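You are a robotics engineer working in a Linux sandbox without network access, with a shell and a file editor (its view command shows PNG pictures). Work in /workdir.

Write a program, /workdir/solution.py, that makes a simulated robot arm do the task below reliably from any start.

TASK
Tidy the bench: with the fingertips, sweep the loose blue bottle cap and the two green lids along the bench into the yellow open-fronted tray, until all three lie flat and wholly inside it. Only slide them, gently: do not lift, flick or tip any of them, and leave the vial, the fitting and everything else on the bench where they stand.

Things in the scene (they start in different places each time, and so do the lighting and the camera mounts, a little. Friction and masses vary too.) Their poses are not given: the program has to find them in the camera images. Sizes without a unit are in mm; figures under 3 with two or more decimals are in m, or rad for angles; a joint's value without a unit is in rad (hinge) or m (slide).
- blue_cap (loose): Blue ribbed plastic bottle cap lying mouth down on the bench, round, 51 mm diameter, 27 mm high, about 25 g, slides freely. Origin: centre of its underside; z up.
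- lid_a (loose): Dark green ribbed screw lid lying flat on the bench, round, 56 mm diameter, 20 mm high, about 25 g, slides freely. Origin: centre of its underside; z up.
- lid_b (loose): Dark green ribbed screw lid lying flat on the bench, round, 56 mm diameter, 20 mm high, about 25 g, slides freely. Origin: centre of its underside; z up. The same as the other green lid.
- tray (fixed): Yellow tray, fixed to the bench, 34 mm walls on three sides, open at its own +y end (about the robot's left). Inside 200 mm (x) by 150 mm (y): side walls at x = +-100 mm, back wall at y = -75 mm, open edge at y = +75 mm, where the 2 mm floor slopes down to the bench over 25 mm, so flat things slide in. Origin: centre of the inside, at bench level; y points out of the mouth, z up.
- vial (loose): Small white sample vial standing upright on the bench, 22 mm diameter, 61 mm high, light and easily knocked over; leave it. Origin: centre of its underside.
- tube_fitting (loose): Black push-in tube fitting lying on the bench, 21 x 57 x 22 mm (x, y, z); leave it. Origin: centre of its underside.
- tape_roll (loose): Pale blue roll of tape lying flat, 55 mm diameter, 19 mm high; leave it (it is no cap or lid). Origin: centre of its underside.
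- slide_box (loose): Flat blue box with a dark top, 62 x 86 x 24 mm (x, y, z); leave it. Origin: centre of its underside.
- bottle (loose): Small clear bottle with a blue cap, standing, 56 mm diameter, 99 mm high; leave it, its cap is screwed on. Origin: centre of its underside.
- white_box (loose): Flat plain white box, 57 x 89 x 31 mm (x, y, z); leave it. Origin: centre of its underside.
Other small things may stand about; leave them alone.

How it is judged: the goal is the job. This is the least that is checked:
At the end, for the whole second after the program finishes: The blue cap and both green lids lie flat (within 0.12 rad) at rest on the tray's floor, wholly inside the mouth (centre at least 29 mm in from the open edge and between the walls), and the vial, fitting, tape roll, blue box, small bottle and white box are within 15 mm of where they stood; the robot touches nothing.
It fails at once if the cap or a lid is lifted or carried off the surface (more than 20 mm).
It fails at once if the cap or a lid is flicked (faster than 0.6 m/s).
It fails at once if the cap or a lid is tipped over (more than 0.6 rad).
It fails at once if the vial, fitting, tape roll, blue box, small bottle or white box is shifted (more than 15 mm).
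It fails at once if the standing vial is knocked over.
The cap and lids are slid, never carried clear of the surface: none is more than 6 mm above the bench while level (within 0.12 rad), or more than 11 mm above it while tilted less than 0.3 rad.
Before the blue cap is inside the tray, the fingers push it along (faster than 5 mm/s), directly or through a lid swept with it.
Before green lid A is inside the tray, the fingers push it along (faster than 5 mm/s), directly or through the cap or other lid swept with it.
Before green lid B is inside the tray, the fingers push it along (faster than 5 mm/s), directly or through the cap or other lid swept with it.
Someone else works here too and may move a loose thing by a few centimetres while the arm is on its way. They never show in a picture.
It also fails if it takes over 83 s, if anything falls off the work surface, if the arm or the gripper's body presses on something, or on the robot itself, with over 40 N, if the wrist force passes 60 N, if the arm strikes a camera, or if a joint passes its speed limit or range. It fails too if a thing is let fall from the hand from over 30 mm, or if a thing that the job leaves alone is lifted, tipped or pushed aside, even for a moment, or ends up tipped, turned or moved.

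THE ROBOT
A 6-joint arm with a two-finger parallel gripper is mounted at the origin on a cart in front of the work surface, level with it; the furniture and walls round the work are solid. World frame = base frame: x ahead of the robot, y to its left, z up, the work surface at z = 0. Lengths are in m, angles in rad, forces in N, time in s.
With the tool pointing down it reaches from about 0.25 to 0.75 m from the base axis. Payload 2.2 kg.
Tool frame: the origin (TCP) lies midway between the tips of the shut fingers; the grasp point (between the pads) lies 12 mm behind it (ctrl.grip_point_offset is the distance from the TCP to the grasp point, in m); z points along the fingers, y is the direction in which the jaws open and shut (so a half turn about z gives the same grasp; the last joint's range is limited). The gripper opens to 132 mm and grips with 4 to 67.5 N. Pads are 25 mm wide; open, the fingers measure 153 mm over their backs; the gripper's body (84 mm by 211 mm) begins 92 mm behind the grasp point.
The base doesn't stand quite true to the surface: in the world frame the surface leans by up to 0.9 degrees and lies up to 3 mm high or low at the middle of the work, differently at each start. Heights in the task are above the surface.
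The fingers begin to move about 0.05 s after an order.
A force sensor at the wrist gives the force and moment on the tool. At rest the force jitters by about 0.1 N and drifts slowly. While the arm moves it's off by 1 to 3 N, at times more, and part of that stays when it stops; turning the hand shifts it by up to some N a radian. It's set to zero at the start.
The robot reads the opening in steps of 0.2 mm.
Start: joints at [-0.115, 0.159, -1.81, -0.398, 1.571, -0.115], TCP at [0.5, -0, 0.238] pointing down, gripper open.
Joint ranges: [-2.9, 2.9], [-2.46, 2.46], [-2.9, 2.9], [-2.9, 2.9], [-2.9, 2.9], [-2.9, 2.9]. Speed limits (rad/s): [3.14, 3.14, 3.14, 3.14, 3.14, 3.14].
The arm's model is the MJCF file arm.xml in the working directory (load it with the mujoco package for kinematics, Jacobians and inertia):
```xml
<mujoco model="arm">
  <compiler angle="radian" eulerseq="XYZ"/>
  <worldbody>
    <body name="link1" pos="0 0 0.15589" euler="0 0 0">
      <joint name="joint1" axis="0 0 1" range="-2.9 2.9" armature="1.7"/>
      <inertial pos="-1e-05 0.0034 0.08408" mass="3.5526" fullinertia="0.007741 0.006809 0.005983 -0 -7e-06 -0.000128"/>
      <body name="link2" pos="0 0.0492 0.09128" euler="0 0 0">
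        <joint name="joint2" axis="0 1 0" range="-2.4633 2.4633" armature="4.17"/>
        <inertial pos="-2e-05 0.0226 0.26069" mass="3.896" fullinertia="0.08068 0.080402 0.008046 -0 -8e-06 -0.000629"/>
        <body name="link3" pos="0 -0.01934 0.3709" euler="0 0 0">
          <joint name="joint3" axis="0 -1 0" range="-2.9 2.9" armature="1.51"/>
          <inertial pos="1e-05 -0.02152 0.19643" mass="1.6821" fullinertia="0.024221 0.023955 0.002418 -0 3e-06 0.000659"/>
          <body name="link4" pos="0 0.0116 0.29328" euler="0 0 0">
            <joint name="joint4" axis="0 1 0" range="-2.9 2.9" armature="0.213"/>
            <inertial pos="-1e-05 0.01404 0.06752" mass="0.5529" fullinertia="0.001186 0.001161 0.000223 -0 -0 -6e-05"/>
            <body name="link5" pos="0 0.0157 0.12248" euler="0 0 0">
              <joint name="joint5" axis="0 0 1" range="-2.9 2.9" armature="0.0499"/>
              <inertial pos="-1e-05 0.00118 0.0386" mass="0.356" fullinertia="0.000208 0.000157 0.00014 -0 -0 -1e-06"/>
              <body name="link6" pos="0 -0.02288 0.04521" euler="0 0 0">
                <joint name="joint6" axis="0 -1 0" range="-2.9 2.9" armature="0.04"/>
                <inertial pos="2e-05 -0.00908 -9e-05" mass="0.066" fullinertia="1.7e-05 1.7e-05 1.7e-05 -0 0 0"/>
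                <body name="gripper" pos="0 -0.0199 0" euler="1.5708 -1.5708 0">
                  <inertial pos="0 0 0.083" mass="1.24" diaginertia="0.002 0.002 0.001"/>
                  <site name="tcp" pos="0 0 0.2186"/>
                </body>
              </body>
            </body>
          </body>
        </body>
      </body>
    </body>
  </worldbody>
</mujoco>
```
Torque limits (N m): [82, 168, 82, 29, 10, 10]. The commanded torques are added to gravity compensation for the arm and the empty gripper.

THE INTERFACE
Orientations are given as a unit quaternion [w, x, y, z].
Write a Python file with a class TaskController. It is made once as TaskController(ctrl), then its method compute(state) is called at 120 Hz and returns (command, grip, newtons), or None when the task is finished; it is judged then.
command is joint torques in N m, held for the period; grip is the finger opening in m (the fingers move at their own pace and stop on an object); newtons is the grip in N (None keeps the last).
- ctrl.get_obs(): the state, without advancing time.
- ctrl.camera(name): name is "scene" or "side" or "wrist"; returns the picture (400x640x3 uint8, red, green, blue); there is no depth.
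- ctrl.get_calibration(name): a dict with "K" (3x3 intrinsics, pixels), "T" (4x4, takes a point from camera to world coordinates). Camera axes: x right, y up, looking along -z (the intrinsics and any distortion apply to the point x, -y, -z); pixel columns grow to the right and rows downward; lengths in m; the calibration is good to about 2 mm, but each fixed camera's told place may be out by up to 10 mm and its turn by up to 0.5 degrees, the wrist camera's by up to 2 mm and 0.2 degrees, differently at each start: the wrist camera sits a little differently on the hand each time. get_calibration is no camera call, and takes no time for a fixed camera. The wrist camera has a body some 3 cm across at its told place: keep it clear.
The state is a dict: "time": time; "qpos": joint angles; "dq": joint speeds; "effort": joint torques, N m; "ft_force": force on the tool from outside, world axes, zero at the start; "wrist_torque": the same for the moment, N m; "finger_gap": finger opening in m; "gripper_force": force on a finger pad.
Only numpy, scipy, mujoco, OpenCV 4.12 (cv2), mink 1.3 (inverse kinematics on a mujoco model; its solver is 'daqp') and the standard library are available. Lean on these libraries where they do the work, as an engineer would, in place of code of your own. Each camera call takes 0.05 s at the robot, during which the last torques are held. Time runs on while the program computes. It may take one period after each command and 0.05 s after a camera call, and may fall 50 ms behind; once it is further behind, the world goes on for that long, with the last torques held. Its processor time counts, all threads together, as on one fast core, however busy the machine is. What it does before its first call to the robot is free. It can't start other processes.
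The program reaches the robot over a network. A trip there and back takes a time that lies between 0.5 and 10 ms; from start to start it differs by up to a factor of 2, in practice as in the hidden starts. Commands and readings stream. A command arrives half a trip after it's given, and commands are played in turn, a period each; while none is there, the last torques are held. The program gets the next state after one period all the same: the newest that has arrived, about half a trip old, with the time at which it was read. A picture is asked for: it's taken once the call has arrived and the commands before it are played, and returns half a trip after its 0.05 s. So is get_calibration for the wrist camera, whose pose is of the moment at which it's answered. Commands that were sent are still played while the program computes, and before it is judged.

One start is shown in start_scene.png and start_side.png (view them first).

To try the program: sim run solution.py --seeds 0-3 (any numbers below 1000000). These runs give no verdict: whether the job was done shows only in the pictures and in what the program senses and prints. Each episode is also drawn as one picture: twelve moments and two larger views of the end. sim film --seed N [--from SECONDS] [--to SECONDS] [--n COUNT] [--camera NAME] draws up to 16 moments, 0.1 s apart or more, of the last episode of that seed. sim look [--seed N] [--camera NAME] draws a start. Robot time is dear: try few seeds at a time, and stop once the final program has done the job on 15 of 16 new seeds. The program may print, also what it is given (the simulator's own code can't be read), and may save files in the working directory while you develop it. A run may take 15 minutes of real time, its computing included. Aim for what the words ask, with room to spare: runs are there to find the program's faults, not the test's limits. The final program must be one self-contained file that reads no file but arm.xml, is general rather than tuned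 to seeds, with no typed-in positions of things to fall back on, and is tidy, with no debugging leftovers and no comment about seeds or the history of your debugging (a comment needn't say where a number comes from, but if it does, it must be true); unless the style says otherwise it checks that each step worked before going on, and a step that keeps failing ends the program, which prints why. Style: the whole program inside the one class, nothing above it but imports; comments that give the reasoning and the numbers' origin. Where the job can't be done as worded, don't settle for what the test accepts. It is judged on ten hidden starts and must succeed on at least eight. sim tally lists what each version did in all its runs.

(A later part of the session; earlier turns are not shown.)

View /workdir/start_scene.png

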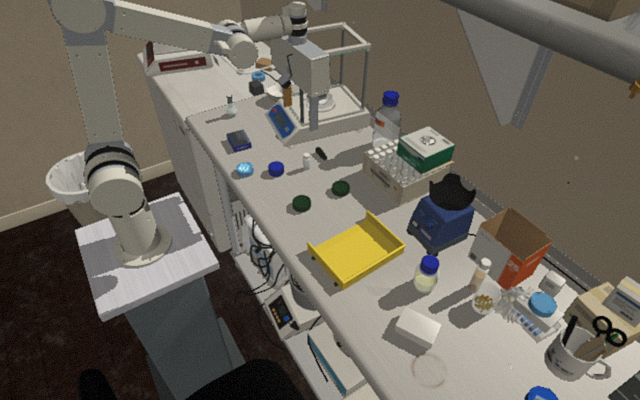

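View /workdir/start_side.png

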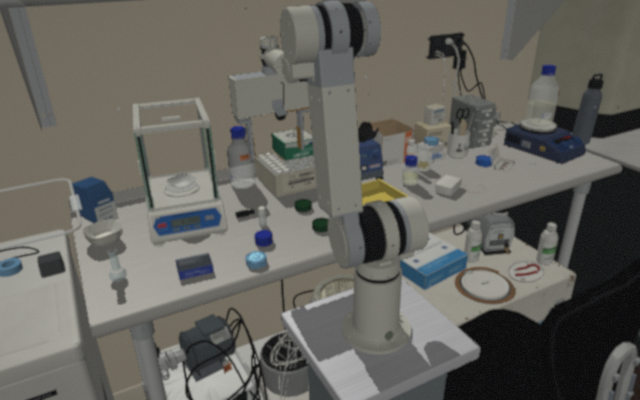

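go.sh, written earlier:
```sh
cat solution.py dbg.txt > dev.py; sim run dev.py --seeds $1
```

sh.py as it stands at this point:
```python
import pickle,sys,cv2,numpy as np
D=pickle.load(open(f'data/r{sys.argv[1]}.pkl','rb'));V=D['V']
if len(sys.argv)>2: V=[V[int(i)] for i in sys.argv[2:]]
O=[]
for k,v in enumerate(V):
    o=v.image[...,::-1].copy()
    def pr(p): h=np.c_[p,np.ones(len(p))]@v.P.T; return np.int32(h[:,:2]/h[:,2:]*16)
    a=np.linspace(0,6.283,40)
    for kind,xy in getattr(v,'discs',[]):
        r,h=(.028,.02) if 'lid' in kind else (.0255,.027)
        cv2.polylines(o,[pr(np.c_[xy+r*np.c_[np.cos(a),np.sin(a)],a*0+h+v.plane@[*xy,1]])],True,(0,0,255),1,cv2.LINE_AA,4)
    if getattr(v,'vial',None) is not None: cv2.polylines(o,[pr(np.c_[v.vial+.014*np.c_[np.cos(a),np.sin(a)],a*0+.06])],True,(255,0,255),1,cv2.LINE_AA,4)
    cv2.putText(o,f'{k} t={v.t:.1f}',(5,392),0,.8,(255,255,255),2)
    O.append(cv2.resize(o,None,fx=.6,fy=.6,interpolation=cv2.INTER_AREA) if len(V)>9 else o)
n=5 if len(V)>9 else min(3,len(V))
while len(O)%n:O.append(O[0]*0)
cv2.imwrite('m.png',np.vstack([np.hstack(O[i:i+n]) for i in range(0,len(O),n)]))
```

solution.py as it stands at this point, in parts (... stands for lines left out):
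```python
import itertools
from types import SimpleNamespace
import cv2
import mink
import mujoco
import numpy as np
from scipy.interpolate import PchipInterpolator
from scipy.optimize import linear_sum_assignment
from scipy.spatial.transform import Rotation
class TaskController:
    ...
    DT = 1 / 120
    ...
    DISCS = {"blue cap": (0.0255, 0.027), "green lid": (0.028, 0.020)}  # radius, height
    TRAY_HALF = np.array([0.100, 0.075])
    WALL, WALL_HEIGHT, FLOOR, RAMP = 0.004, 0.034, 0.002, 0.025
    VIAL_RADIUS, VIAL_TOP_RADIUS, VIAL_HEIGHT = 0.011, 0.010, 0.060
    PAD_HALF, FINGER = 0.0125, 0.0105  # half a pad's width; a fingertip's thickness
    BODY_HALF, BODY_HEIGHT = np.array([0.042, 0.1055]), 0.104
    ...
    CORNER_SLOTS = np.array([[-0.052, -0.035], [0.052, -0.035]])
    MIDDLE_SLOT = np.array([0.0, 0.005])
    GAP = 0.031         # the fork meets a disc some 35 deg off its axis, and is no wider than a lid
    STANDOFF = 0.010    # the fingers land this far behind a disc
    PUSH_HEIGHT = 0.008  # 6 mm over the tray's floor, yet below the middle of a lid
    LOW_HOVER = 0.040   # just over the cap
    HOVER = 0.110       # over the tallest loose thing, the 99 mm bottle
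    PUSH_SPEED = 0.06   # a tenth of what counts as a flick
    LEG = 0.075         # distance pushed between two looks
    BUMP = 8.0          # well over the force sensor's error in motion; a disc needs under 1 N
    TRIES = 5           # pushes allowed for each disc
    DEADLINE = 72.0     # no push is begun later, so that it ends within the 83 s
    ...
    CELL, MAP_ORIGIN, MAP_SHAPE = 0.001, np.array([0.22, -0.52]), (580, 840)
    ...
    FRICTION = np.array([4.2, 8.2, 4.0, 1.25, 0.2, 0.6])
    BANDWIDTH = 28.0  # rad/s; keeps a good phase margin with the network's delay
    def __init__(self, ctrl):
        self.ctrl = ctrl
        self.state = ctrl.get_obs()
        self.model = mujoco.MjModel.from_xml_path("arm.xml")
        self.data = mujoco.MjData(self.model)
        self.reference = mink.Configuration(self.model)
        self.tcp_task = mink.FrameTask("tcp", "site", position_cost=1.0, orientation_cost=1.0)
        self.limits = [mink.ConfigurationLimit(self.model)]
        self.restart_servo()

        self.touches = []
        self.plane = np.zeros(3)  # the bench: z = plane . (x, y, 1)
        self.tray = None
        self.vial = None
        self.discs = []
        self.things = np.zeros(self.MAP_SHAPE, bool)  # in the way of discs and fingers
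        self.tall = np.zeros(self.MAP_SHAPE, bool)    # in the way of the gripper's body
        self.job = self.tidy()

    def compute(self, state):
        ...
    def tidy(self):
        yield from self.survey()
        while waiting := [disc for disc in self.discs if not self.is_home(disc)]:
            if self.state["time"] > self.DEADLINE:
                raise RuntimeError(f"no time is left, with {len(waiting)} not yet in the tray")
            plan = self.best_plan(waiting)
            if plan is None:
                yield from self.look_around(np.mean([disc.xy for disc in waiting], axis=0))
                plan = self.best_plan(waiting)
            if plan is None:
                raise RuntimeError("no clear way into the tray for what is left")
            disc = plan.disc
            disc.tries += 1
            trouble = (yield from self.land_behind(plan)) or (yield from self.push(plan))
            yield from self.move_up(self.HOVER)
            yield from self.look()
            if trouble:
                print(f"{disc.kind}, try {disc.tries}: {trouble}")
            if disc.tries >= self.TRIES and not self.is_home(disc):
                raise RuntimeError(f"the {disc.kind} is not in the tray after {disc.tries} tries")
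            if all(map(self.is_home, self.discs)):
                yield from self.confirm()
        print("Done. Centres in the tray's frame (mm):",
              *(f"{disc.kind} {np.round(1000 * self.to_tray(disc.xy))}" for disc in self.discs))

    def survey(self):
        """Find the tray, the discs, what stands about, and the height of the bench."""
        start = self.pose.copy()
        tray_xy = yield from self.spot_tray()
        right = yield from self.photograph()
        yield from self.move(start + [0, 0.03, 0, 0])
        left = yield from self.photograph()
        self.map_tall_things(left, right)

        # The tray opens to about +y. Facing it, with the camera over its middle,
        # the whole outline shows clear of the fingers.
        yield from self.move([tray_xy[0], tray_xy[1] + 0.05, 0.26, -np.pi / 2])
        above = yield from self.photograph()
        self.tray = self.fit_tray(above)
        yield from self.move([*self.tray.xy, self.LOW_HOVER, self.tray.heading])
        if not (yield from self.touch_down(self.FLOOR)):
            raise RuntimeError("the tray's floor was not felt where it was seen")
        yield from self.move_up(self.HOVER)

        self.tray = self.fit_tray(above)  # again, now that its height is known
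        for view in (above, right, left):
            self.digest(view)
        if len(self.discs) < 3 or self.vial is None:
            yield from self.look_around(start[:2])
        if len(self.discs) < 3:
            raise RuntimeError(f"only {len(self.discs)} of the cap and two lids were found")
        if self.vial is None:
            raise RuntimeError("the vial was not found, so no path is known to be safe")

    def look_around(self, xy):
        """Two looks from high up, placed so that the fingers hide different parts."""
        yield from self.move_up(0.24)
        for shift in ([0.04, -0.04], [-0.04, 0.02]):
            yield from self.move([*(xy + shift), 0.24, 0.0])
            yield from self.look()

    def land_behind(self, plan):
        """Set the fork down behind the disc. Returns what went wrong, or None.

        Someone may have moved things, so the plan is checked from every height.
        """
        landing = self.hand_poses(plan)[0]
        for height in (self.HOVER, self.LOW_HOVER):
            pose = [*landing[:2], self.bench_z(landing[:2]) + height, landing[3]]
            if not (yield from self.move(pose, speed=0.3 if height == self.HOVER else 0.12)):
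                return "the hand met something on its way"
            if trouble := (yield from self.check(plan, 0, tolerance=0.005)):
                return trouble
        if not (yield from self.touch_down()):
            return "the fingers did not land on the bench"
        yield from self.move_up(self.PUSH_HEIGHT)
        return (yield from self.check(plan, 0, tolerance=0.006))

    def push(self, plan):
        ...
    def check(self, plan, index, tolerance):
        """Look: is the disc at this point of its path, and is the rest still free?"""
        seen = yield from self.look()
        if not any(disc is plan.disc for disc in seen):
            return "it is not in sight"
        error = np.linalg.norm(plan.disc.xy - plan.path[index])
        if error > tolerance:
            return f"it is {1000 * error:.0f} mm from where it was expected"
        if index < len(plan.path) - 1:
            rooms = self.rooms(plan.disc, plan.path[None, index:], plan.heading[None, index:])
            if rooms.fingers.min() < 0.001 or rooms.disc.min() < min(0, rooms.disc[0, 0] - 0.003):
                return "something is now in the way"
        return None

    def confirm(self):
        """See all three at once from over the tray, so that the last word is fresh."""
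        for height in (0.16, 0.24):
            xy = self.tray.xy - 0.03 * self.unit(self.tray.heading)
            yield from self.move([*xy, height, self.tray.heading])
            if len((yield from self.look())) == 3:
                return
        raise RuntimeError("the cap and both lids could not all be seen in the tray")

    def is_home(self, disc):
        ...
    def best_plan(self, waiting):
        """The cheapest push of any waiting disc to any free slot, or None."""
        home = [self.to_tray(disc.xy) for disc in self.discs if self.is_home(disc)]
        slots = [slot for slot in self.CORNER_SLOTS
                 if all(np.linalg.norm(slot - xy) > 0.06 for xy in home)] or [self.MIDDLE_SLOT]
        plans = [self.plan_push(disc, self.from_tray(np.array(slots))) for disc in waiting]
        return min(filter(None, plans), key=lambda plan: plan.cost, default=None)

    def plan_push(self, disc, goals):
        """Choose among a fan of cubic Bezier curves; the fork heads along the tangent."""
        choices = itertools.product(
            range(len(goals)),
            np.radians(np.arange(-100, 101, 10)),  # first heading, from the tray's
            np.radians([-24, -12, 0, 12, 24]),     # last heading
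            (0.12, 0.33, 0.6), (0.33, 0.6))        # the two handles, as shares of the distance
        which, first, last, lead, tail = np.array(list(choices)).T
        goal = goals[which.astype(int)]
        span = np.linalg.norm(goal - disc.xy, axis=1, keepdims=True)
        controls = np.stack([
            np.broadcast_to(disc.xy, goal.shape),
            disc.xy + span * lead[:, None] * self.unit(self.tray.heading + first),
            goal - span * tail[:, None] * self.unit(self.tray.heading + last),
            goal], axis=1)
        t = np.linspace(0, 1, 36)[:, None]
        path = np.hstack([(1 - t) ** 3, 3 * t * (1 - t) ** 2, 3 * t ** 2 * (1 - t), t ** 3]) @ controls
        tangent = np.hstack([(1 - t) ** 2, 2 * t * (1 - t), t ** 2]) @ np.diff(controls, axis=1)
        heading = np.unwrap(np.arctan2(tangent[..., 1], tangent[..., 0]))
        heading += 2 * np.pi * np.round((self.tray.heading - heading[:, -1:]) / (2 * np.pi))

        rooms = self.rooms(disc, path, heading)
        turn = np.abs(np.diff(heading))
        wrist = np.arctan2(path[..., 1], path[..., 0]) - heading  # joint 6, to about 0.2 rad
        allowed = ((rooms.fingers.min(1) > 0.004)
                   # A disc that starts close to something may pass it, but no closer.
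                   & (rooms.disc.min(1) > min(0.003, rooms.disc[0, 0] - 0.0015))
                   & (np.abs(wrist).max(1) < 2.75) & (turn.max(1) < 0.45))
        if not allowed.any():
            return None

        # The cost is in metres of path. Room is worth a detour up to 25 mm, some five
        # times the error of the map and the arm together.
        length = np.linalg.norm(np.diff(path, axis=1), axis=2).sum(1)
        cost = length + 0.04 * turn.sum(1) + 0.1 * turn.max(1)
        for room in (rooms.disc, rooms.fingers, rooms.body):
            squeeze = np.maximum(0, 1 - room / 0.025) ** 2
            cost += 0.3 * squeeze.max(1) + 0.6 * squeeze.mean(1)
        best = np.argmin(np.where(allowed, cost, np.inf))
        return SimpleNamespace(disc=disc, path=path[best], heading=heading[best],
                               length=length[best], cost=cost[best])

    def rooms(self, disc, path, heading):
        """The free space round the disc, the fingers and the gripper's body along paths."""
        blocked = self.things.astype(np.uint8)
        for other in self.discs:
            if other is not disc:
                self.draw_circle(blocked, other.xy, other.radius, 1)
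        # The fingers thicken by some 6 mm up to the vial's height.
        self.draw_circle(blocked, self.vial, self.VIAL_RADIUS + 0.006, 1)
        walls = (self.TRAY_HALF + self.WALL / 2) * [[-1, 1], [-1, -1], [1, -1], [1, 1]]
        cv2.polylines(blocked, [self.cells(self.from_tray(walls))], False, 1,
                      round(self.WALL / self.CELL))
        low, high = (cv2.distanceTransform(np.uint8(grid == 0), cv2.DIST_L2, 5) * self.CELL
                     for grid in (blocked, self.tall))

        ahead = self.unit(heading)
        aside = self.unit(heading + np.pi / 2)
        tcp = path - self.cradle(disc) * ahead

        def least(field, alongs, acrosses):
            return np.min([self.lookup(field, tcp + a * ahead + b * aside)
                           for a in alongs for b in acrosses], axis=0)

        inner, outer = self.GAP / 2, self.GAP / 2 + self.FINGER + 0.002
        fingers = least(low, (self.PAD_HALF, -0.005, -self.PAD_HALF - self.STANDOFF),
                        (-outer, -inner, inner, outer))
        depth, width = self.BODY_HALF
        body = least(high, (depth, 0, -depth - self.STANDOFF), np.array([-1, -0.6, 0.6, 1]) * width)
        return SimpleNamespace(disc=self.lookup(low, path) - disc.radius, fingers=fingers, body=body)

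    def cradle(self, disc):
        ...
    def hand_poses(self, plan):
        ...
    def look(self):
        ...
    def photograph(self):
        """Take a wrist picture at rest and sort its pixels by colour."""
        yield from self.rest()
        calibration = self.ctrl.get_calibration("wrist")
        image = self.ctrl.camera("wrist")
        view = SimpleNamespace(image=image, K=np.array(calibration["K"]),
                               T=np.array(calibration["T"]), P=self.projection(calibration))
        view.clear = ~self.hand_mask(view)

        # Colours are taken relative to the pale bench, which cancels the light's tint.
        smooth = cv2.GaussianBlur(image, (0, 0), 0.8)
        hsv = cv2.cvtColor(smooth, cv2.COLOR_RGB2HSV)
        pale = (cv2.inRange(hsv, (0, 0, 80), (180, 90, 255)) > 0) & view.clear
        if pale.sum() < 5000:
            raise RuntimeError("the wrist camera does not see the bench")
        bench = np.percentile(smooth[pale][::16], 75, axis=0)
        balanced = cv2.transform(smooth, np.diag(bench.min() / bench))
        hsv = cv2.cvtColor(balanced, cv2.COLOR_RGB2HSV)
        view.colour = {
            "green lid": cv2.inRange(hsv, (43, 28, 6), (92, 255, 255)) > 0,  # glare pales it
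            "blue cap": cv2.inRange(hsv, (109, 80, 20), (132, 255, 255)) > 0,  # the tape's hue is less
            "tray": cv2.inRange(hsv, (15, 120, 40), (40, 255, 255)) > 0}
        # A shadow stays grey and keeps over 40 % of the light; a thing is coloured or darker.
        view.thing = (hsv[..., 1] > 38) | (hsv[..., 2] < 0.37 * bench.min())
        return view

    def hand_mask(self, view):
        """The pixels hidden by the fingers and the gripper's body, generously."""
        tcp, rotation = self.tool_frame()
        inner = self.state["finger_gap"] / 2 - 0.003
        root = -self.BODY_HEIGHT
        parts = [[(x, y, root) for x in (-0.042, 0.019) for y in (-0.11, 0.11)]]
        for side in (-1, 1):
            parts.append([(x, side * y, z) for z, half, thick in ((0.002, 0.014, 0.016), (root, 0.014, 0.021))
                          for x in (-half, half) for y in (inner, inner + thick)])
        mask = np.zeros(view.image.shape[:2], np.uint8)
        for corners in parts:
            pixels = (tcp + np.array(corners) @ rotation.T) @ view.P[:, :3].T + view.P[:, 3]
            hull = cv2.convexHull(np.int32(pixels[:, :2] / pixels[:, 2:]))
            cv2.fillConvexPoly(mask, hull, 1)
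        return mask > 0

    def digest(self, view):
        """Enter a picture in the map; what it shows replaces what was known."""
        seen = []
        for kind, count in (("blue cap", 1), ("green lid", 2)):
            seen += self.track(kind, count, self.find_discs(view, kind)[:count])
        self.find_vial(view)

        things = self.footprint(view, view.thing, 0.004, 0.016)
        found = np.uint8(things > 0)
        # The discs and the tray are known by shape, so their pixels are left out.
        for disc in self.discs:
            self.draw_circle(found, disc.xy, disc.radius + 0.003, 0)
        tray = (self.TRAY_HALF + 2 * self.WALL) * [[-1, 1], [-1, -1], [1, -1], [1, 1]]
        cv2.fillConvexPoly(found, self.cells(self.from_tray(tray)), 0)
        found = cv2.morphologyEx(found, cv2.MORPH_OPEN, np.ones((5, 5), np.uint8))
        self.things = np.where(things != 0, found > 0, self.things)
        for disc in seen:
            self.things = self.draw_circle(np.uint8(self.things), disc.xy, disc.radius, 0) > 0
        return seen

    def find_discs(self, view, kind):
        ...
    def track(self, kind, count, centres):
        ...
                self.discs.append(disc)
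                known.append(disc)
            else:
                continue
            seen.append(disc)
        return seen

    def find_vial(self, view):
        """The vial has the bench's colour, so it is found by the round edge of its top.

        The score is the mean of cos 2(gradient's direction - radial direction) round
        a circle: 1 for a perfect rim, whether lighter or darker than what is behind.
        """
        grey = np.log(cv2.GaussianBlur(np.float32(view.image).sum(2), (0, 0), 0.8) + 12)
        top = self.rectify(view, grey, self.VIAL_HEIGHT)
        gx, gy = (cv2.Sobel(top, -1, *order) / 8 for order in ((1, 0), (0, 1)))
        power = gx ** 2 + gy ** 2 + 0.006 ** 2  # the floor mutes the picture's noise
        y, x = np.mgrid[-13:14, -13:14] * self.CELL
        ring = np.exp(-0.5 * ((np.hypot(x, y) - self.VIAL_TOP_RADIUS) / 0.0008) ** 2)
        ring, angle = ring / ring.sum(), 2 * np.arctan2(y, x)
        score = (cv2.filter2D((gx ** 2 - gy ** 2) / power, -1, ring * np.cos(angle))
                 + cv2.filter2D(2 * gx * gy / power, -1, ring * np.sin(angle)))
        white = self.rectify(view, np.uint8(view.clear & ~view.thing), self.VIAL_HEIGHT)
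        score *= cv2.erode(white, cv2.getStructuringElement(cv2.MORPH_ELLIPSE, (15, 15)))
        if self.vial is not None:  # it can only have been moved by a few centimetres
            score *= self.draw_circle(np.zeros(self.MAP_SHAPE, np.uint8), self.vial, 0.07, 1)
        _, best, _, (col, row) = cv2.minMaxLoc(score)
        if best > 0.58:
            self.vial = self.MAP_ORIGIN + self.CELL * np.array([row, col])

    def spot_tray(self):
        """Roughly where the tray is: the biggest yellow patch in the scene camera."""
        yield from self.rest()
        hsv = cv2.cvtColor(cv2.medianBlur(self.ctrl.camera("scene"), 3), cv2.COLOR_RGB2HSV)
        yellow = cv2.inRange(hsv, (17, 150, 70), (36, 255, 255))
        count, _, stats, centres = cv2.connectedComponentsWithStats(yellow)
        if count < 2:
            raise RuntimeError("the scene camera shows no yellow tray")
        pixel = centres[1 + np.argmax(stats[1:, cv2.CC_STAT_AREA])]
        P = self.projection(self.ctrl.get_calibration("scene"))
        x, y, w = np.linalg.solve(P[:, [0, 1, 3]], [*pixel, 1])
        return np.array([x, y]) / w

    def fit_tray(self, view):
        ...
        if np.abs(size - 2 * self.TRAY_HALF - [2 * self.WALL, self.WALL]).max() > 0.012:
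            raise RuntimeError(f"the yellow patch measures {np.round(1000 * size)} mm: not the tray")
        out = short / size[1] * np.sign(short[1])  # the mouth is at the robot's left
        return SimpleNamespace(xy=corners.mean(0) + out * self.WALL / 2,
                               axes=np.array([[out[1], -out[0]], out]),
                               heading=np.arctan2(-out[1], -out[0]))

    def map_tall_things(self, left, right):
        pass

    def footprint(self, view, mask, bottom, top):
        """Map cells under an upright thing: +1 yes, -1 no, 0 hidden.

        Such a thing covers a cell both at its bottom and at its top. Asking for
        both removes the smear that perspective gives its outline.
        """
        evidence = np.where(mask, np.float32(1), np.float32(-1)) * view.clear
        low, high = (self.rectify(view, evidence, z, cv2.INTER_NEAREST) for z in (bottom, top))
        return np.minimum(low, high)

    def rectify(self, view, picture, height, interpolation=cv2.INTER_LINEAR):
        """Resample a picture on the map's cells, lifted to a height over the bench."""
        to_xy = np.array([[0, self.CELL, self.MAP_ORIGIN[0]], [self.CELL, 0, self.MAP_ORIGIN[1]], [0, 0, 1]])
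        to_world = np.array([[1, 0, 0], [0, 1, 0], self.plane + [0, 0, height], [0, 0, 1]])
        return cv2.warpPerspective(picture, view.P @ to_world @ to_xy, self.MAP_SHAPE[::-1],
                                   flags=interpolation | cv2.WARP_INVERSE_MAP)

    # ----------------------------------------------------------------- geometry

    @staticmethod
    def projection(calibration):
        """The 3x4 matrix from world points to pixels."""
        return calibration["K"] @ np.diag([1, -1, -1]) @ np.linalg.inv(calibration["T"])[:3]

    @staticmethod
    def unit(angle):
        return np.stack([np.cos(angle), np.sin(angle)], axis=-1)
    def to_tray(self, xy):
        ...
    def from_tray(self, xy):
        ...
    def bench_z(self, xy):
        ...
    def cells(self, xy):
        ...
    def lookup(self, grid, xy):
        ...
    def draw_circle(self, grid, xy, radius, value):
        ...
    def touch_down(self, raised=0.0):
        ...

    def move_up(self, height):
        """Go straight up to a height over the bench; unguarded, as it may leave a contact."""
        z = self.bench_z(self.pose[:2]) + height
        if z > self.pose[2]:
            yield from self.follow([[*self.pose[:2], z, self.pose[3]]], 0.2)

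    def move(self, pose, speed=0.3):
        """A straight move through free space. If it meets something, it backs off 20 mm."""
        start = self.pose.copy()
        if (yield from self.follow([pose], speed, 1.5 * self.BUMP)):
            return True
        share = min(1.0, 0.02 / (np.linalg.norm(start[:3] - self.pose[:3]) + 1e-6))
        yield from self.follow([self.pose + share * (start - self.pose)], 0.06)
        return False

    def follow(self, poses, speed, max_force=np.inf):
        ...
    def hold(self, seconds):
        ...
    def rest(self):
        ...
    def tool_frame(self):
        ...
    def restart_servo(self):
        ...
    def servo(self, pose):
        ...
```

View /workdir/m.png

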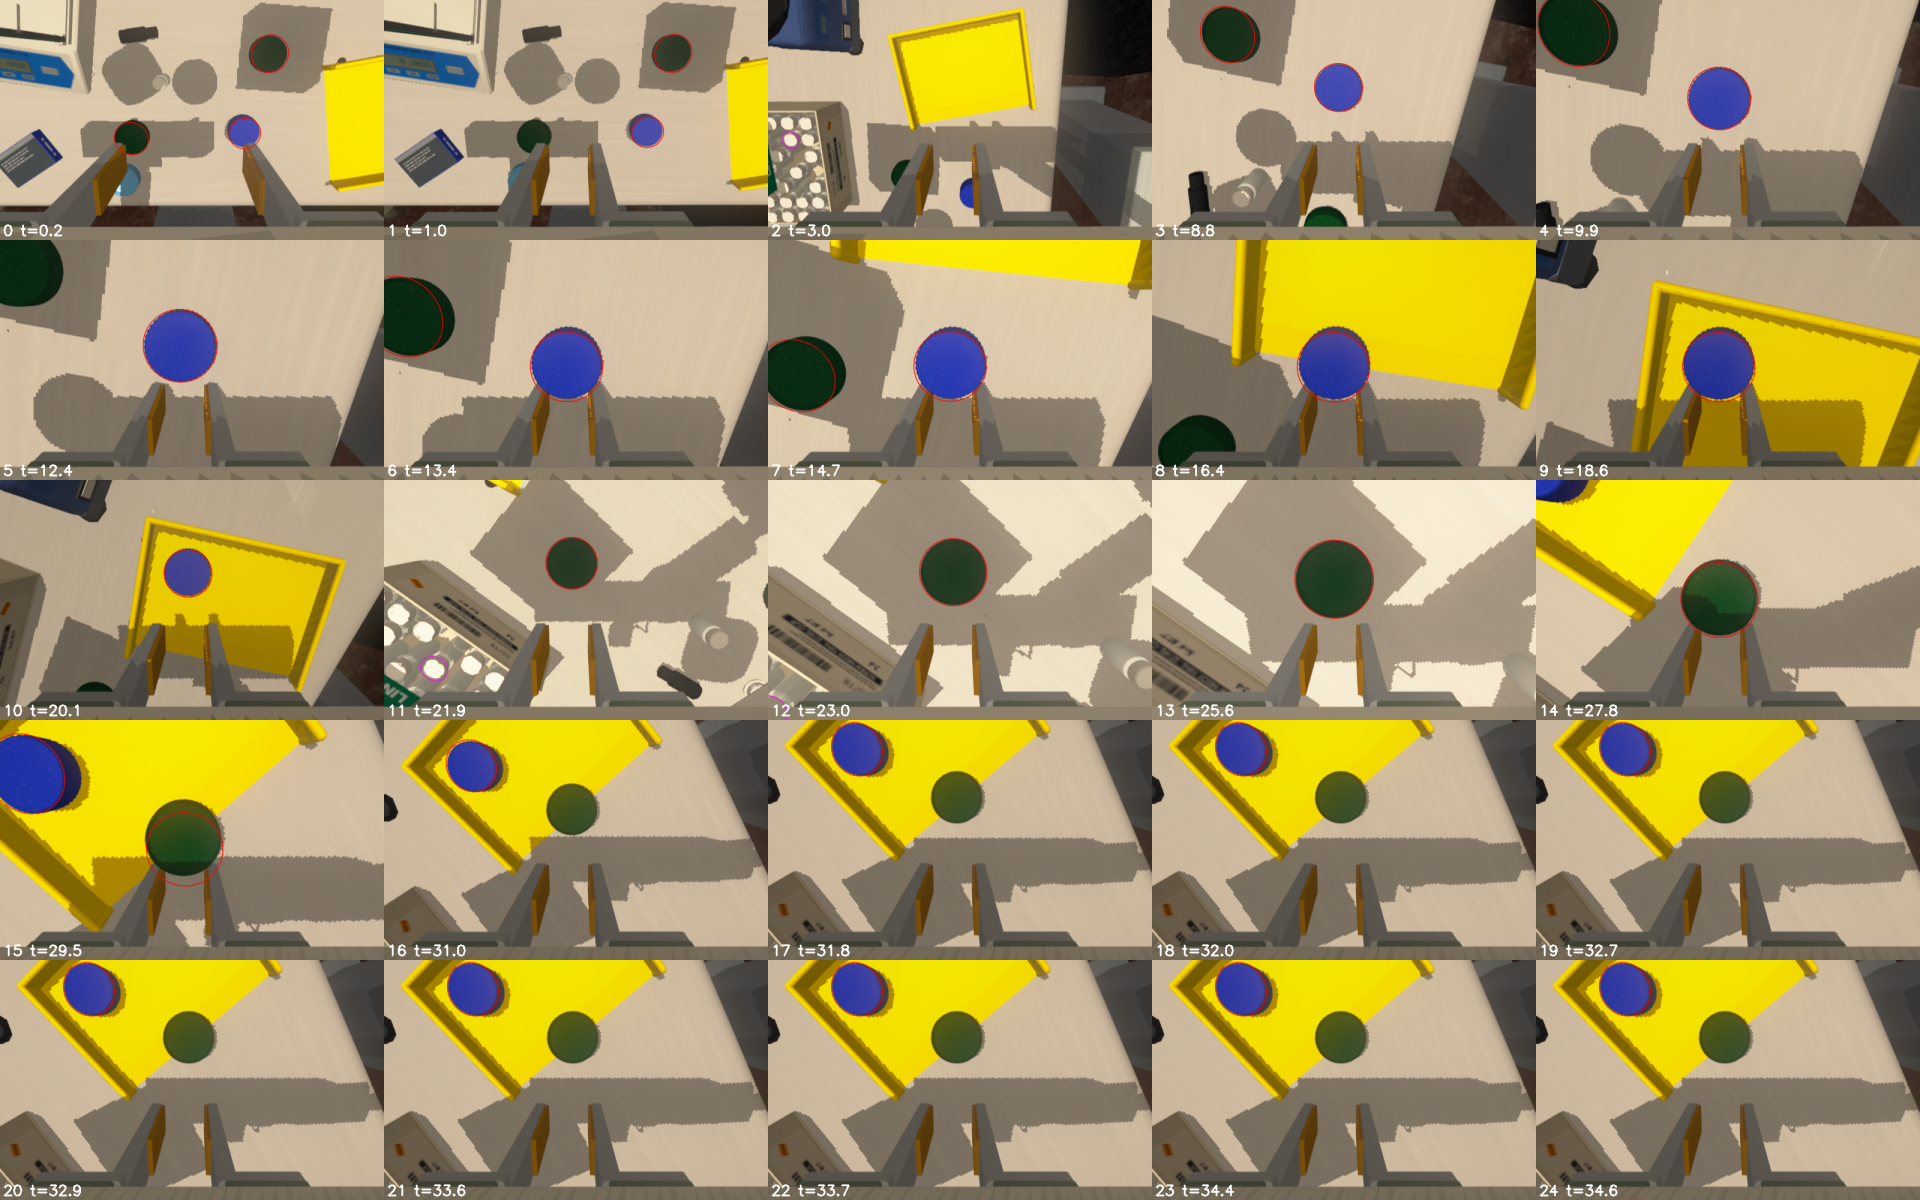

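```bash
cd /workdir; cat > t.py <<'E'
import pickle,cv2,numpy as np,time
np.set_printoptions(precision=1,suppress=True,linewidth=160)
D=pickle.load(open('data/r1.pkl','rb'));V=D['V'];L=D['L']
for k,pts in [(17,[(315,92),(285,110),(315,130),(340,150),(250,60),(100,130),(75,150),(450,100)]),(15,[(305,140),(260,170),(305,200),(200,260),(100,270),(300,50)])]:
    im=V[k].image;sm=cv2.GaussianBlur(im,(0,0),.8);hsv=cv2.cvtColor(sm,cv2.COLOR_RGB2HSV);pale=(cv2.inRange(hsv,(0,0,80),(180,90,255))>0)&V[k].clear
    b=np.percentile(sm[pale],75,axis=0);h=cv2.cvtColor(cv2.transform(sm,np.diag(b.min()/b)),cv2.COLOR_RGB2HSV);print(b)
    for u,v in pts: print(im[v,u],h[v,u])
for k in (5,6,7,8,9,13,14):
    r=L[np.argmin(abs(L[:,0]-V[k].t))];c,s=np.cos(r[8]),np.sin(r[8])
    xy=min((d[1] for d in V[k].discs),key=lambda p:np.linalg.norm(p-r[5:7]))-r[5:7];print(k,1e3*np.array([xy@[c,s],xy@[-s,c]]),(r[5:9]-r[1:5])*1e3,r[18])
low=L[:,3]<.012;print('track err low',np.abs(L[low,5:9]-L[low,1:5]).max(0)*1e3,'all',np.abs(L[:,5:8]-L[:,1:4]).max(0)*1e3)
for r in L[(L[:,0]>14.7)&(L[:,0]<18.6)][::10]:print(r[0].round(2),(r[5:9]-r[1:5])*1e3,r[9:12])
right,left=V[0],V[1]
t=time.time();N=96
g=[cv2.copyMakeBorder(cv2.cvtColor(v.image,cv2.COLOR_RGB2GRAY),0,0,N,0,cv2.BORDER_REPLICATE) for v in (left,right)]
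O=[]
for m in (cv2.StereoBM_create(N,11),cv2.StereoSGBM_create(0,N,7,200,800,1,0,15,60,1)):
    m.setSpeckleWindowSize(60)
    if isinstance(m,cv2.StereoBM): m.setTextureThreshold(400);m.setSpeckleRange(16);m.setDisp12MaxDiff(1)
    d=m.compute(*g)[:,N:]/16.;print(time.time()-t)
    B=np.linalg.norm(left.T[:3,3]-right.T[:3,3]);vv,uu=np.mgrid[:400,:640];Z=left.K[0,0]*B/np.maximum(d,1)
    P=(np.dstack([uu,vv,uu*0+1])@np.linalg.inv(left.K).T*Z[...,None]*[1,-1,-1])@left.T[:3,:3].T+left.T[:3,3]
    o=cv2.applyColorMap(np.uint8(np.clip(P[...,2]/.2*255+25,0,255)),cv2.COLORMAP_JET);o[(d<10)|~left.clear]=0;O.append(o)
cv2.imwrite('m.png',np.hstack(O+[left.image[...,::-1]]))
E
python t.py
```

View /workdir/m.png

```text
[205. 186. 159.]
[82 88 18] [ 36 185  76]
[82 89 23] [ 37 171  76]
[64 80 31] [ 45 139  68]
[58 79 42] [56 94 68]
[244 227   0] [ 31 255 194]
[206 186 160] [  0   0 159]
[204 183 157] [150   2 158]
[206 188 161] [120   2 161]
[211. 190. 163.]
[85 83 19] [ 34 175  73]
[67 79 20] [ 41 177  69]
[34 67 24] [ 59 147  59]
[169 133   0] [ 26 255 131]
[128 100   0] [ 26 255  99]
[248 233   0] [ 31 255 200]
5 [43.7  3. ] [-0.3  0.1 -0.2  0. ] 0.030940000000000002
6 [28.6  1.6] [0.  0.  0.2 0.9] 0.030940000000000002
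7 [28.9  2. ] [-0.   0.1  0.1  0.9] 0.030940000000000002
8 [28.3  2.4] [-0.   0.2  0.1  0.6] 0.030940000000000002
9 [28.4  1.4] [0.  0.2 0.1 0.3] 0.030940000000000002
13 [47.   1.9] [-0.4  0.1 -0.4 -0.1] 0.030940000000000002
14 [31.8  1.3] [ 0.1  0.1 -0.1  1. ] 0.030940000000000002
track err low [0.7 0.7 1.1 4.3] all [1.3 0.7 1.1]
14.71 [-0.   0.1  0.1  0.9] [-0.7  0.4 -0.3]
14.86 [-0.   0.2  0.1  0.9] [-0.6  0.3 -0.2]
14.94 [ 0.2  0.2  0.4 -2.4] [-1.1  0.5 -0.1]
15.02 [ 0.2  0.   0.2 -3.5] [-0.8 -0.2 -0.1]
15.11 [ 0.1  0.1  0.1 -2.3] [-1.  -0.5  0.1]
15.19 [ 0.1  0.1  0.  -1.3] [-1.  -0.  -0.5]
15.28 [ 0.   0.1  0.  -0.5] [-1.1  0.7 -0.2]
15.36 [-0.  -0.  -0.  -0.2] [-0.6 -0.2 -0. ]
15.44 [0.  0.  0.  0.1] [-0.7 -0.1  0.3]
15.52 [ 0.  -0.   0.   0.1] [-1.   0.6 -0. ]
15.61 [-0.  -0.  -0.   0.1] [-0.9  0.3 -0.5]
15.69 [-0.   0.   0.   0.1] [-0.7  0.3 -0.5]
15.78 [-0.   0.  -0.   0.1] [-0.8  0.4 -1. ]
15.86 [-0. -0.  0.  0.] [-1.3  0.3 -0.1]
15.94 [ 0. -0.  0.  0.] [-0.3 -0.2  0.1]
16.02 [-0.   0.  -0.   0.1] [-1.1  0.3  0. ]
16.11 [-0.  -0.  -0.   0.1] [-1.2 -0.6 -0.3]
16.19 [-0.  -0.   0.   0.3] [-0.7 -0.4 -0.1]
16.27 [0.  0.1 0.1 0.6] [-0.6 -0.1  0.2]
16.36 [-0.   0.2  0.1  0.7] [-0.9  0.3 -0.4]
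16.5 [-0.   0.2  0.1  0.6] [-0.9  0.1 -0.1]
16.58 [0.  0.4 0.2 0.2] [-1.1  1.1 -0.8]
16.67 [ 0.2  0.1  0.3 -3.8] [-1.   0.3 -0.2]
16.75 [ 0.2 -0.   0.2 -2.8] [-1.2  0.4  0.3]
16.83 [ 0.1  0.1  0.1 -1.4] [-0.5  0.7 -0.6]
16.92 [ 0.1  0.1  0.1 -0.5] [-0.3  0.1  0.5]
17.0 [ 0.   0.1  0.1 -0.1] [-0.8  0.5  0.5]
17.08 [0.  0.  0.  0.1] [-0.9  0.   0.1]
17.17 [-0.  -0.   0.   0.1] [-0.7  0.2  0.1]
17.25 [ 0. -0.  0. -0.] [-0.8  0.3 -0.3]
17.33 [0.  0.  0.  0.1] [-1.  -0.1 -0.6]
17.42 [-0. -0.  0. -0.] [-1.  -0.1 -0.2]
17.5 [-0.   0.  -0.   0.1] [-0.6  0.3 -0.2]
17.58 [-0. -0. -0.  0.] [-0.6  0.5 -0.1]
17.67 [-0. -0. -0.  0.] [-1.  -0.  -0.1]
17.75 [-0.1 -0.  -0.   0. ] [-0.8  0.2  0.3]
17.83 [-0.   0.   0.   0.1] [-0.7  0.6 -0. ]
17.92 [ 0. -0.  0.  0.] [-0.4  0.3 -0.3]
18.0 [ 0.   0.1 -0.   0.1] [-0.7  0.5  0.1]
18.08 [-0. -0.  0.  0.] [-0.3  0.2 -0.2]
18.17 [-0. -0.  0.  0.] [-1.   0.2 -0. ]
18.25 [-0. -0. -0.  0.] [-0.4 -0.1  0.1]
18.33 [-0.  -0.   0.   0.1] [-0.2 -0.4 -0.3]
18.42 [-0.   0.1  0.   0.3] [-1.  -0.2 -0.3]
18.5 [0.  0.2 0.1 0.3] [-0.8  0.3  0.1]
0.015076160430908203
0.1372978687286377
```

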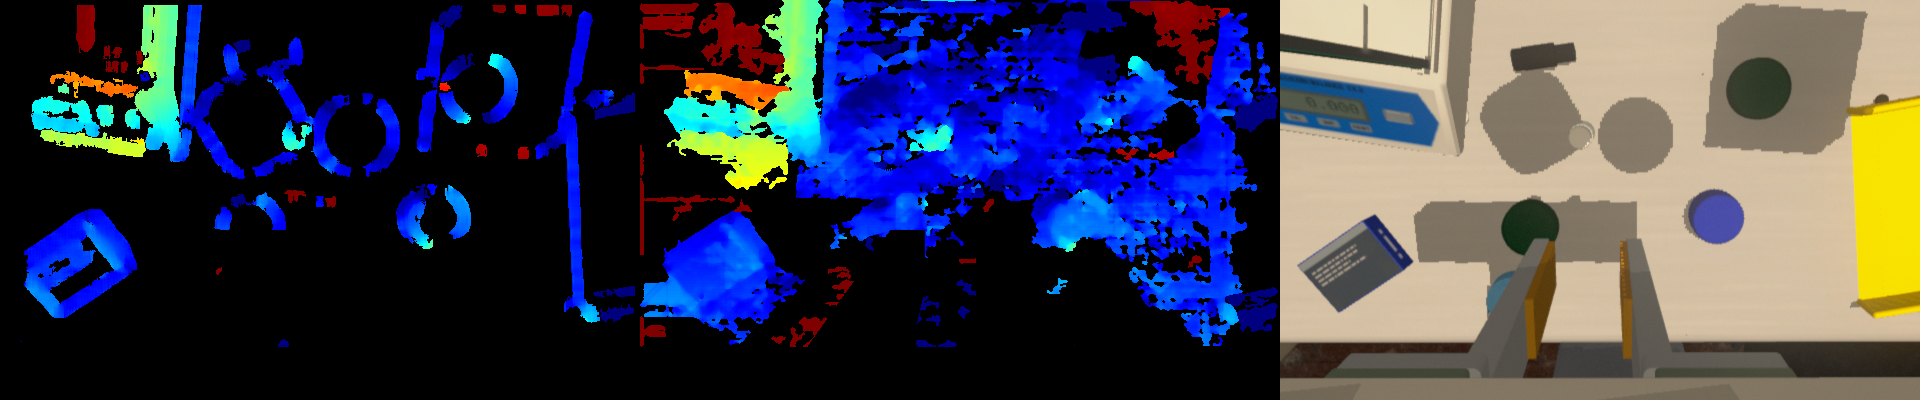

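```bash
cd /workdir; cat > t2.py <<'E'
import cv2,numpy as np
for i in range(9,31):
    im=cv2.imread(f'pics/look_{i}.png')[...,::-1].copy()
    sm=cv2.GaussianBlur(im,(0,0),.8);hsv=cv2.cvtColor(sm,cv2.COLOR_RGB2HSV);pale=(cv2.inRange(hsv,(0,0,80),(180,90,255))>0);pale[230:]=0
    b=np.percentile(sm[pale],75,axis=0);h=cv2.cvtColor(cv2.transform(sm,np.diag(b.min()/b)),cv2.COLOR_RGB2HSV)
    m=cv2.inRange(h,(15,150,30),(42,255,255));m[:,:530]=0;m=cv2.erode(m,np.ones((3,3)))>0
    H,S,V=h[m].T;V=V/b.min();d=V<.75
    print(i-9,b,'lit',np.median(H),np.median(V).round(2),'dark',d.sum(),*( [np.percentile(H[d],[5,50,99]),np.percentile(S[d],[2,50]),np.percentile(V[d],[2,50]).round(2)] if d.sum()>5 else []))
E
python t2.py
```

```text
0 [178. 171. 156.] lit 27.0 1.29 dark 668 [26. 26. 27.] [253. 255.] [0.65 0.66]
1 [220. 200. 170.] lit 30.0 1.16 dark 608 [25. 25. 26.] [181. 229.] [0.65 0.73]
2 [186. 175. 157.] lit 26.0 0.99 dark 5173 [25. 25. 26.] [250. 255.] [0.5  0.71]
3 [210. 200. 180.] lit 27.0 1.16 dark 1064 [25. 25. 26.] [245. 255.] [0.54 0.55]
4 [198. 186. 168.] lit 32.0 1.1 dark 881 [25. 26. 28.] [184.8 242. ] [0.42 0.48]
5 [222. 207. 178.] lit 33.0 1.1 dark 1328 [25.   25.   30.73] [251. 255.] [0.36 0.4 ]
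6 [182. 175. 161.] lit 31.0 1.1 dark 809 [24. 25. 27.] [246.16 255.  ] [0.46 0.58]
7 [197. 186. 170.] lit 30.0 1.15 dark 1270 [25. 25. 26.] [252. 255.] [0.45 0.48]
8 [224. 201. 168.] lit 34.0 1.13 dark 1559 [25. 25. 28.] [245. 255.] [0.48 0.49]
9 [196. 186. 167.] lit 25.0 0.81 dark 707 [24.   25.   25.94] [201. 234.] [0.43 0.58]
10 [188. 174. 149.] lit 29.0 1.29 dark 552 [26. 27. 27.] [247.06 255.  ] [0.63 0.69]
11 [187. 173. 158.] lit 29.0 1.27 dark 79 [26. 27. 27.] [251.68 255.  ] [0.62 0.7 ]
12 [199. 191. 178.] lit 30.0 1.17 dark 1148 [26. 26. 27.] [249. 255.] [0.48 0.53]
13 [205. 196. 180.] lit 26.0 1.17 dark 868 [24. 24. 25.] [215. 253.] [0.64 0.7 ]
14 [185. 171. 153.] lit 27.0 1.28 dark 817 [23. 24. 25.] [159. 188.] [0.61 0.65]
15 [190. 178. 162.] lit 33.0 1.13 dark 1100 [26. 26. 29.] [204. 247.] [0.41 0.52]
16 [214. 202. 182.] lit 32.0 1.14 dark 742 [25. 26. 27.] [156.64 199.  ] [0.53 0.62]
17 [217. 196. 162.] lit 30.0 1.1 dark 786 [26. 26. 27.] [240. 255.] [0.46 0.63]
18 [203. 187. 163.] lit 29.0 1.22 dark 1395 [25. 26. 26.] [250. 255.] [0.59 0.61]
19 [215. 201. 181.] lit 28.0 1.14 dark 1238 [24. 25. 26.] [254.48 255.  ] [0.46 0.53]
20 [169. 159. 143.] lit 26.0 1.24 dark 1803 [25. 26. 26.] [250. 255.] [0.56 0.62]
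21 [209. 197. 180.] lit 28.0 1.14 dark 975 [24. 24. 26.] [251. 255.] [0.42 0.52]
```

```bash
cd /workdir; python - <<'E'
s=open('solution.py').read()
def rep(a,b):
    global s
    assert s.count(a)==1,(a,s.count(a)); s=s.replace(a,b)
def between(a,b,new):
    global s
    i=s.index(a); j=s.index(b,i); s=s[:i]+new+s[j:]
rep("        self.vial = None\n","        self.vials = []   # the vial, and any tube that looks like it\n        self.bumps = []   # landings at which the hand met something\n")
between("        right = yield from self.photograph()","        self.tray = self.fit_tray(above)\n",'''        first_pair = yield from self.photograph_pair()

        # The tray opens to about +y. Facing it, with the camera over its middle,
        # the whole outline shows clear of the fingers.
        yield from self.travel([tray_xy[0] - self.BASELINE / 2, tray_xy[1] + 0.05, 0.26, -np.pi / 2])
        second_pair = yield from self.photograph_pair()
        above = second_pair[0]
''')
rep("        yield from self.move([*self.tray.xy, self.LOW_HOVER, self.tray.heading])","        yield from self.travel([*self.tray.xy, self.LOW_HOVER, self.tray.heading])")
between("        for view in (above, right, left):","    def look_around",'''        for pair in (first_pair, second_pair):
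            self.map_tall_things(*pair)
        for view in first_pair:
            self.digest(view)
        if len(self.discs) < 3 or not self.vials:
            yield from self.look_around(start[:2])
        if len(self.discs) < 3:
            raise RuntimeError(f"only {len(self.discs)} of the cap and two lids were found")
        if not self.vials:
            raise RuntimeError("the vial was not found, so no path is known to be safe")

''')
rep("            yield from self.move([*(xy + shift), 0.24, 0.0])","            yield from self.travel([*(xy + shift), 0.24, 0.0])")
rep("            yield from self.move([*xy, height, self.tray.heading])","            yield from self.travel([*xy, height, self.tray.heading])")
rep('''            yield from self.look()
            if trouble:
                print(f"{disc.kind}, try {disc.tries}: {trouble}")
''','''            seen = yield from self.look()
            if trouble:
                print(f"{disc.kind}, try {disc.tries}: {trouble}")
                if not any(other is disc for other in seen):
                    yield from self.look_around(disc.xy)
''')
rep('''                return "the hand met something on its way"''','''                self.bumps.append(landing)
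                return "the hand met something on its way"''')
rep('''            return "the fingers did not land on the bench"''','''            self.bumps.append(landing)
            return "the fingers did not land on the bench"''')
between("        plans = [self.plan_push(disc, self.from","        t = np.linspace",'''        plans = [(i, plan) for i, slot in enumerate(slots) for disc in waiting
                 if (plan := self.plan_push(disc, self.from_tray(slot)))]

        def with_next(entry):
            # Count the next push too, so that no disc takes the corner that another needs.
            i, plan = entry
            return 1.5 * plan.cost + min((other.cost for j, other in plans
                                          if j != i and other.disc is not plan.disc), default=2.0)

        return min(plans, key=with_next)[1] if plans else None

    def plan_push(self, disc, goal):
        """Choose among a fan of cubic Bezier curves; the fork heads along the tangent."""
        choices = itertools.product(
            np.radians(np.arange(-100, 101, 10)),  # first heading, from the tray's
            np.radians([-24, -12, 0, 12, 24]),     # last heading
            (0.12, 0.33, 0.6), (0.33, 0.6))        # the two handles, as shares of the distance
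        first, last, lead, tail = np.array(list(choices)).T
        span = np.linalg.norm(goal - disc.xy)
        controls = np.stack(np.broadcast_arrays(
            disc.xy,
            disc.xy + span * lead[:, None] * self.unit(self.tray.heading + first),
            goal - span * tail[:, None] * self.unit(self.tray.heading + last),
            goal), axis=1)
''')
rep('''        best = np.argmin(np.where(allowed''','''        for bump in self.bumps:  # try another side after a landing that failed
            if np.linalg.norm(bump[:2] - disc.xy) < 0.06:
                cost += 0.5 * (np.abs(heading[:, 0] - bump[3]) < 0.3)
        best = np.argmin(np.where(allowed''')
rep("        self.draw_circle(blocked, self.vial, self.VIAL_RADIUS + 0.006, 1)","        for vial in self.vials:\n            self.draw_circle(blocked, vial, self.VIAL_RADIUS + 0.006, 1)")
between('''        view.colour = {''','''        # A shadow stays''','''        # Glare pales a lid, and in the tray it turns olive: hue 34, to the shaded tray's 26.
        green = (cv2.inRange(hsv, (43, 28, 6), (92, 255, 255))
                 | cv2.inRange(hsv, (30, 60, 6), (43, 255, 0.7 * bench.min())))
        view.colour = {
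            "green lid": green > 0,
            "blue cap": cv2.inRange(hsv, (109, 50, 20), (140, 255, 255)) > 0,  # the tape's hue is less
            "tray": cv2.inRange(hsv, (15, 120, 40), (40, 255, 255)) > 0}
''')
rep("    def hand_mask(",'''    def photograph_pair(self):
        """A left and a right picture; a sideways shift of the hand keeps their rows aligned."""
        right = yield from self.photograph()
        shift = self.BASELINE * self.unit(self.pose[3] + np.pi / 2)
        yield from self.travel(self.pose + [*shift, 0, 0])
        return (yield from self.photograph()), right

    def hand_mask(''')
rep("        self.find_vial(view)","        self.find_vials(view)");rep("def find_vial(","def find_vials(")
between("        score *= cv2.erode(white","    def spot_tray",'''        in_view = cv2.erode(white, cv2.getStructuringElement(cv2.MORPH_ELLIPSE, (15, 15)))
        score *= in_view
        nearby = cv2.dilate(score, np.ones((15, 15), np.uint8))
        found = list(self.MAP_ORIGIN + self.CELL * np.argwhere((score == nearby) & (score > 0.58)))

        def has_moved(vial):
            """Its place is plainly empty, and one has turned up a few centimetres off."""
            return (self.lookup(in_view, vial) and self.lookup(nearby, vial) < 0.4
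                    and any(np.linalg.norm(xy - vial) < 0.07 for xy in found))

        self.vials = found + [vial for vial in self.vials if not has_moved(vial)
                              and all(np.linalg.norm(xy - vial) > 0.012 for xy in found)]

''')
rep('''    def map_tall_things(self, left, right):
        pass
''','''    def map_tall_things(self, left, right):
        """Mark equipment that rises to near the gripper's body, by stereo matching."""
        reach = 128  # pixels of disparity; the pictures are padded so that no column is lost
        greys = [cv2.cvtColor(view.image, cv2.COLOR_RGB2GRAY) for view in (left, right)]
        matcher = cv2.StereoBM_create(reach, 11)
        matcher.setTextureThreshold(400)
        matcher.setDisp12MaxDiff(1)
        padded = [cv2.copyMakeBorder(grey, 0, 0, reach, 0, cv2.BORDER_REPLICATE) for grey in greys]
        disparity = matcher.compute(*padded)[:, reach:] / 16
        depth = left.K[0, 0] * np.linalg.norm(left.T[:3, 3] - right.T[:3, 3]) / disparity.clip(1)
        rows, cols = np.indices(depth.shape)
        rays = np.dstack([cols, rows, np.ones_like(rows)]) @ np.linalg.inv(left.P[:, :3]).T
        points = left.T[:3, 3] + rays * depth[..., None]

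        # Edges that run along the rows match anywhere, and small patches are mostly
        # mismatched shadows: keep big patches on edges that cross the rows.
        across, along = (cv2.blur(cv2.Sobel(greys[0], cv2.CV_32F, *order) ** 2, (11, 11))
                         for order in ((1, 0), (0, 1)))
        high = points[..., 2] - self.bench_z(points[..., :2]) > 0.07
        high &= (across > 0.5 * along) & left.clear & (cols > disparity)
        _, labels, stats, _ = cv2.connectedComponentsWithStats(np.uint8(high))
        col, row = self.cells(points[high & (stats[labels, cv2.CC_STAT_AREA] > 600), :2]).T
        hits = np.histogram2d(row, col, [np.arange(n + 1) for n in self.MAP_SHAPE])[0]
        self.tall |= cv2.blur(hits, (5, 5)) > 0.5
''')
rep('''    def move(self, pose''','''    def travel(self, pose):
        """A move that nothing should be in the way of."""
        if not (yield from self.move(pose)):
            raise RuntimeError("the hand met something high over the bench")

    def move(self, pose''')
rep("    TRIES = 5 ","    BASELINE = 0.04     # of a stereo pair: about 9 mm of height per pixel\n    TRIES = 5 ")
rep("""        depth, width = self.BODY_HALF
        body = least(high, (depth, 0, -depth - self.STANDOFF), np.array([-1, -0.6, 0.6, 1]) * width)""",
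"""        # The body is drawn out behind by the standoff and by the fittings on its back.
        depth, width = self.BODY_HALF
        body = least(high, (depth, 0, -depth - 0.02), np.array([-1, -0.5, 0, 0.5, 1]) * width)""")
open('solution.py','w').write(s)
s=open('dbg.txt').read()
rep("ov=s.vial","ov=len(s.vials)");rep("v.vial=s.vial","v.vials=list(s.vials)")
between("        if ov is not None","        for d,o in","        if len([x for x in s.vials if x[0]<.68])!=1 and len(s.vials)!=ov: print(f'  t={v.t:.1f} VIALS',[x.round(3).tolist() for x in s.vials if x[0]<.68])\n")
open('dbg.txt','w').write(s)
s=open('sh.py').read()
rep("if getattr(v,'vial',None) is not None:","for vial in getattr(v,'vials',[]):");rep("v.vial+","vial+")
s+='''
m=np.zeros((580,840,3),np.uint8);vs=[v for v in D['V'] if hasattr(v,'map')]
m[np.unpackbits(vs[-1].map).reshape(580,840)>0]=(160,160,160);m[D['tall']]=(0,0,255)
ce=lambda p:np.int32((p-[.22,-.52])*1000)[...,::-1].copy()
t=D['tray'];cv2.polylines(m,[ce(t.xy+np.array([[-.1,.075],[-.1,-.075],[.1,-.075],[.1,.075]])@t.axes)],False,(0,255,255),3)
for x in vs[-1].vials: cv2.circle(m,ce(x).tolist(),11,(255,0,255),-1)
for p in D['PL']:
    cv2.polylines(m,[ce(p.path)],False,(0,255,0));cv2.circle(m,ce(p.path[0]).tolist(),28,(0,255,0));cv2.circle(m,ce(p.path[-1]).tolist(),28,(0,255,0))
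    h=np.array([np.cos(p.heading[0]),np.sin(p.heading[0])]);cv2.polylines(m,[ce(p.path[0]-.044*h+np.array([[1,1],[1,-1],[-1,-1],[-1,1]])*[.042,.105]@np.array([h,[-h[1],h[0]]]))],True,(255,150,0))
cv2.imwrite(f'map{sys.argv[1]}.png',m[::-1,::-1])
'''
open('sh.py','w').write(s)
E
sh go.sh 1-3
```

```text
seed 1: ran (54.08 s, 0.28 s of it while the program computed)
  peaks (forces smoothed over 0.04 s; joint_speed as a share of its limit): {'wrist_N': 10.49, 'joint_speed': 0.5}
  printed:
    t=8.0 blue cap [ 0.454 -0.084] hd [-80. -68.] room d/f/b 14 25 59
    t=21.0 green lid [ 0.579 -0.117] hd [-140. -104.] room d/f/b 13 25 110
    t=34.8 green lid [0.442 0.101] hd [-70. -92.] room d/f/b -0 13 25
    Done. Centres in the tray's frame (mm): blue cap [ 53. -32.] green lid [-50. -32.] green lid [2. 8.]
    errs [[3.2, 3.2, 3.2, 3.5, 3.5, 4.3, 4.8], [2.0, 2.0, 2.0, 3.9, 4.0, 5.2, 4.4], [2.0, 2.0, 2.0, 4.2, 4.1, 4.5, 4.1, 4.4, 4.1]]
    touch mm [ 0.5  0.6 -1.5  0.7] res [ 0.1  0.1 -0.2  0. ]
    dump 2
seed 2: ran (59.58 s, 0.55 s of it while the program computed)
  peaks (forces smoothed over 0.04 s; joint_speed as a share of its limit): {'wrist_N': 8.69, 'joint_speed': 0.37}; upsets: ['blue_cap was moved 19 mm at 9.4 s']
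  printed:
      t=1.1 VIALS [[0.541, 0.047], [0.544, 0.019]]
    t=8.4 blue cap [ 0.562 -0.082] hd [-119. -123.] room d/f/b 14 24 44
      t=10.4 VIALS [[0.542, 0.05], [0.544, 0.015]]
      t=10.4 blue cap moved [ 0.562 -0.082] [ 0.581 -0.088]
    blue cap, try 1: it is 20 mm from where it was expected
    t=10.6 blue cap [ 0.581 -0.088] hd [-109.  -87.] room d/f/b 15 25 19
    t=23.9 green lid [ 0.47  -0.064] hd [ -99. -111.] room d/f/b 12 25 114
    t=38.4 green lid [0.445 0.099] hd [-139.  -87.] room d/f/b 8 24 22
    green lid, try 1: it is 5 mm from where it was expected
    t=40.8 green lid [0.448 0.095] hd [-139.  -75.] room d/f/b 8 20 20
    Done. Centres in the tray's frame (mm): blue cap [ 51. -32.] green lid [-52. -31.] green lid [-2.  8.]
    errs [[19.9], [1.0, 0.0, 1.0, 3.7, 4.1, 4.0, 3.7, 4.4], [1.0, 1.0, 1.0, 4.3, 3.9, 4.0, 4.2, 4.7], [5.0], [0.0, 0.0, 0.0, 3.5, 4.0, 4.2, 4.3, 4.4, 3.9]]
    touch mm [-2.9  0.5  0.5  2.1] res [-0.1  0.  -0.   0.1]
    dump 4
seed 3: ran (61.53 s, 0.33 s of it while the program computed)
  peaks (forces smoothed over 0.04 s; joint_speed as a share of its limit): {'wrist_N': 9.08, 'joint_speed': 0.52}; upsets: ['blue_cap was moved 25 mm at 0.7 s']
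  printed:
    t=8.5 green lid [ 0.444 -0.084] hd [ -98. -100.] room d/f/b 12 26 126
    t=22.8 green lid [ 0.589 -0.113] hd [-158.  -64.] room d/f/b 13 17 5
      t=24.8 VIALS [[0.54, 0.052], [0.545, 0.022]]
      t=41.5 blue cap moved [0.446 0.09 ] [0.434 0.111]
    t=41.5 blue cap [0.434 0.111] hd [ -88. -100.] room d/f/b 10 11 18
    Done. Centres in the tray's frame (mm): green lid [ 52. -33.] green lid [-51. -32.] blue cap [0. 7.]
    errs [[1.0, 1.0, 1.0, 2.8, 3.1, 3.2, 2.9, 3.1], [2.0, 2.0, 2.0, 2.7, 2.9, 2.7, 2.7], [0.0, 0.0, 0.0, 2.1, 2.1, 2.1, 3.0, 2.4, 2.4, 3.2]]
    touch mm [-3.6 -2.3 -0.1 -1.8] res [-0.1 -0.   0.2 -0. ]
    dump 3
seed 1 drawn, picture: /workdir/pics/film_6_1.png
seed 2 drawn, picture: /workdir/pics/film_6_2.png
seed 3 drawn, picture: /workdir/pics/film_6_3.png
3 run
```

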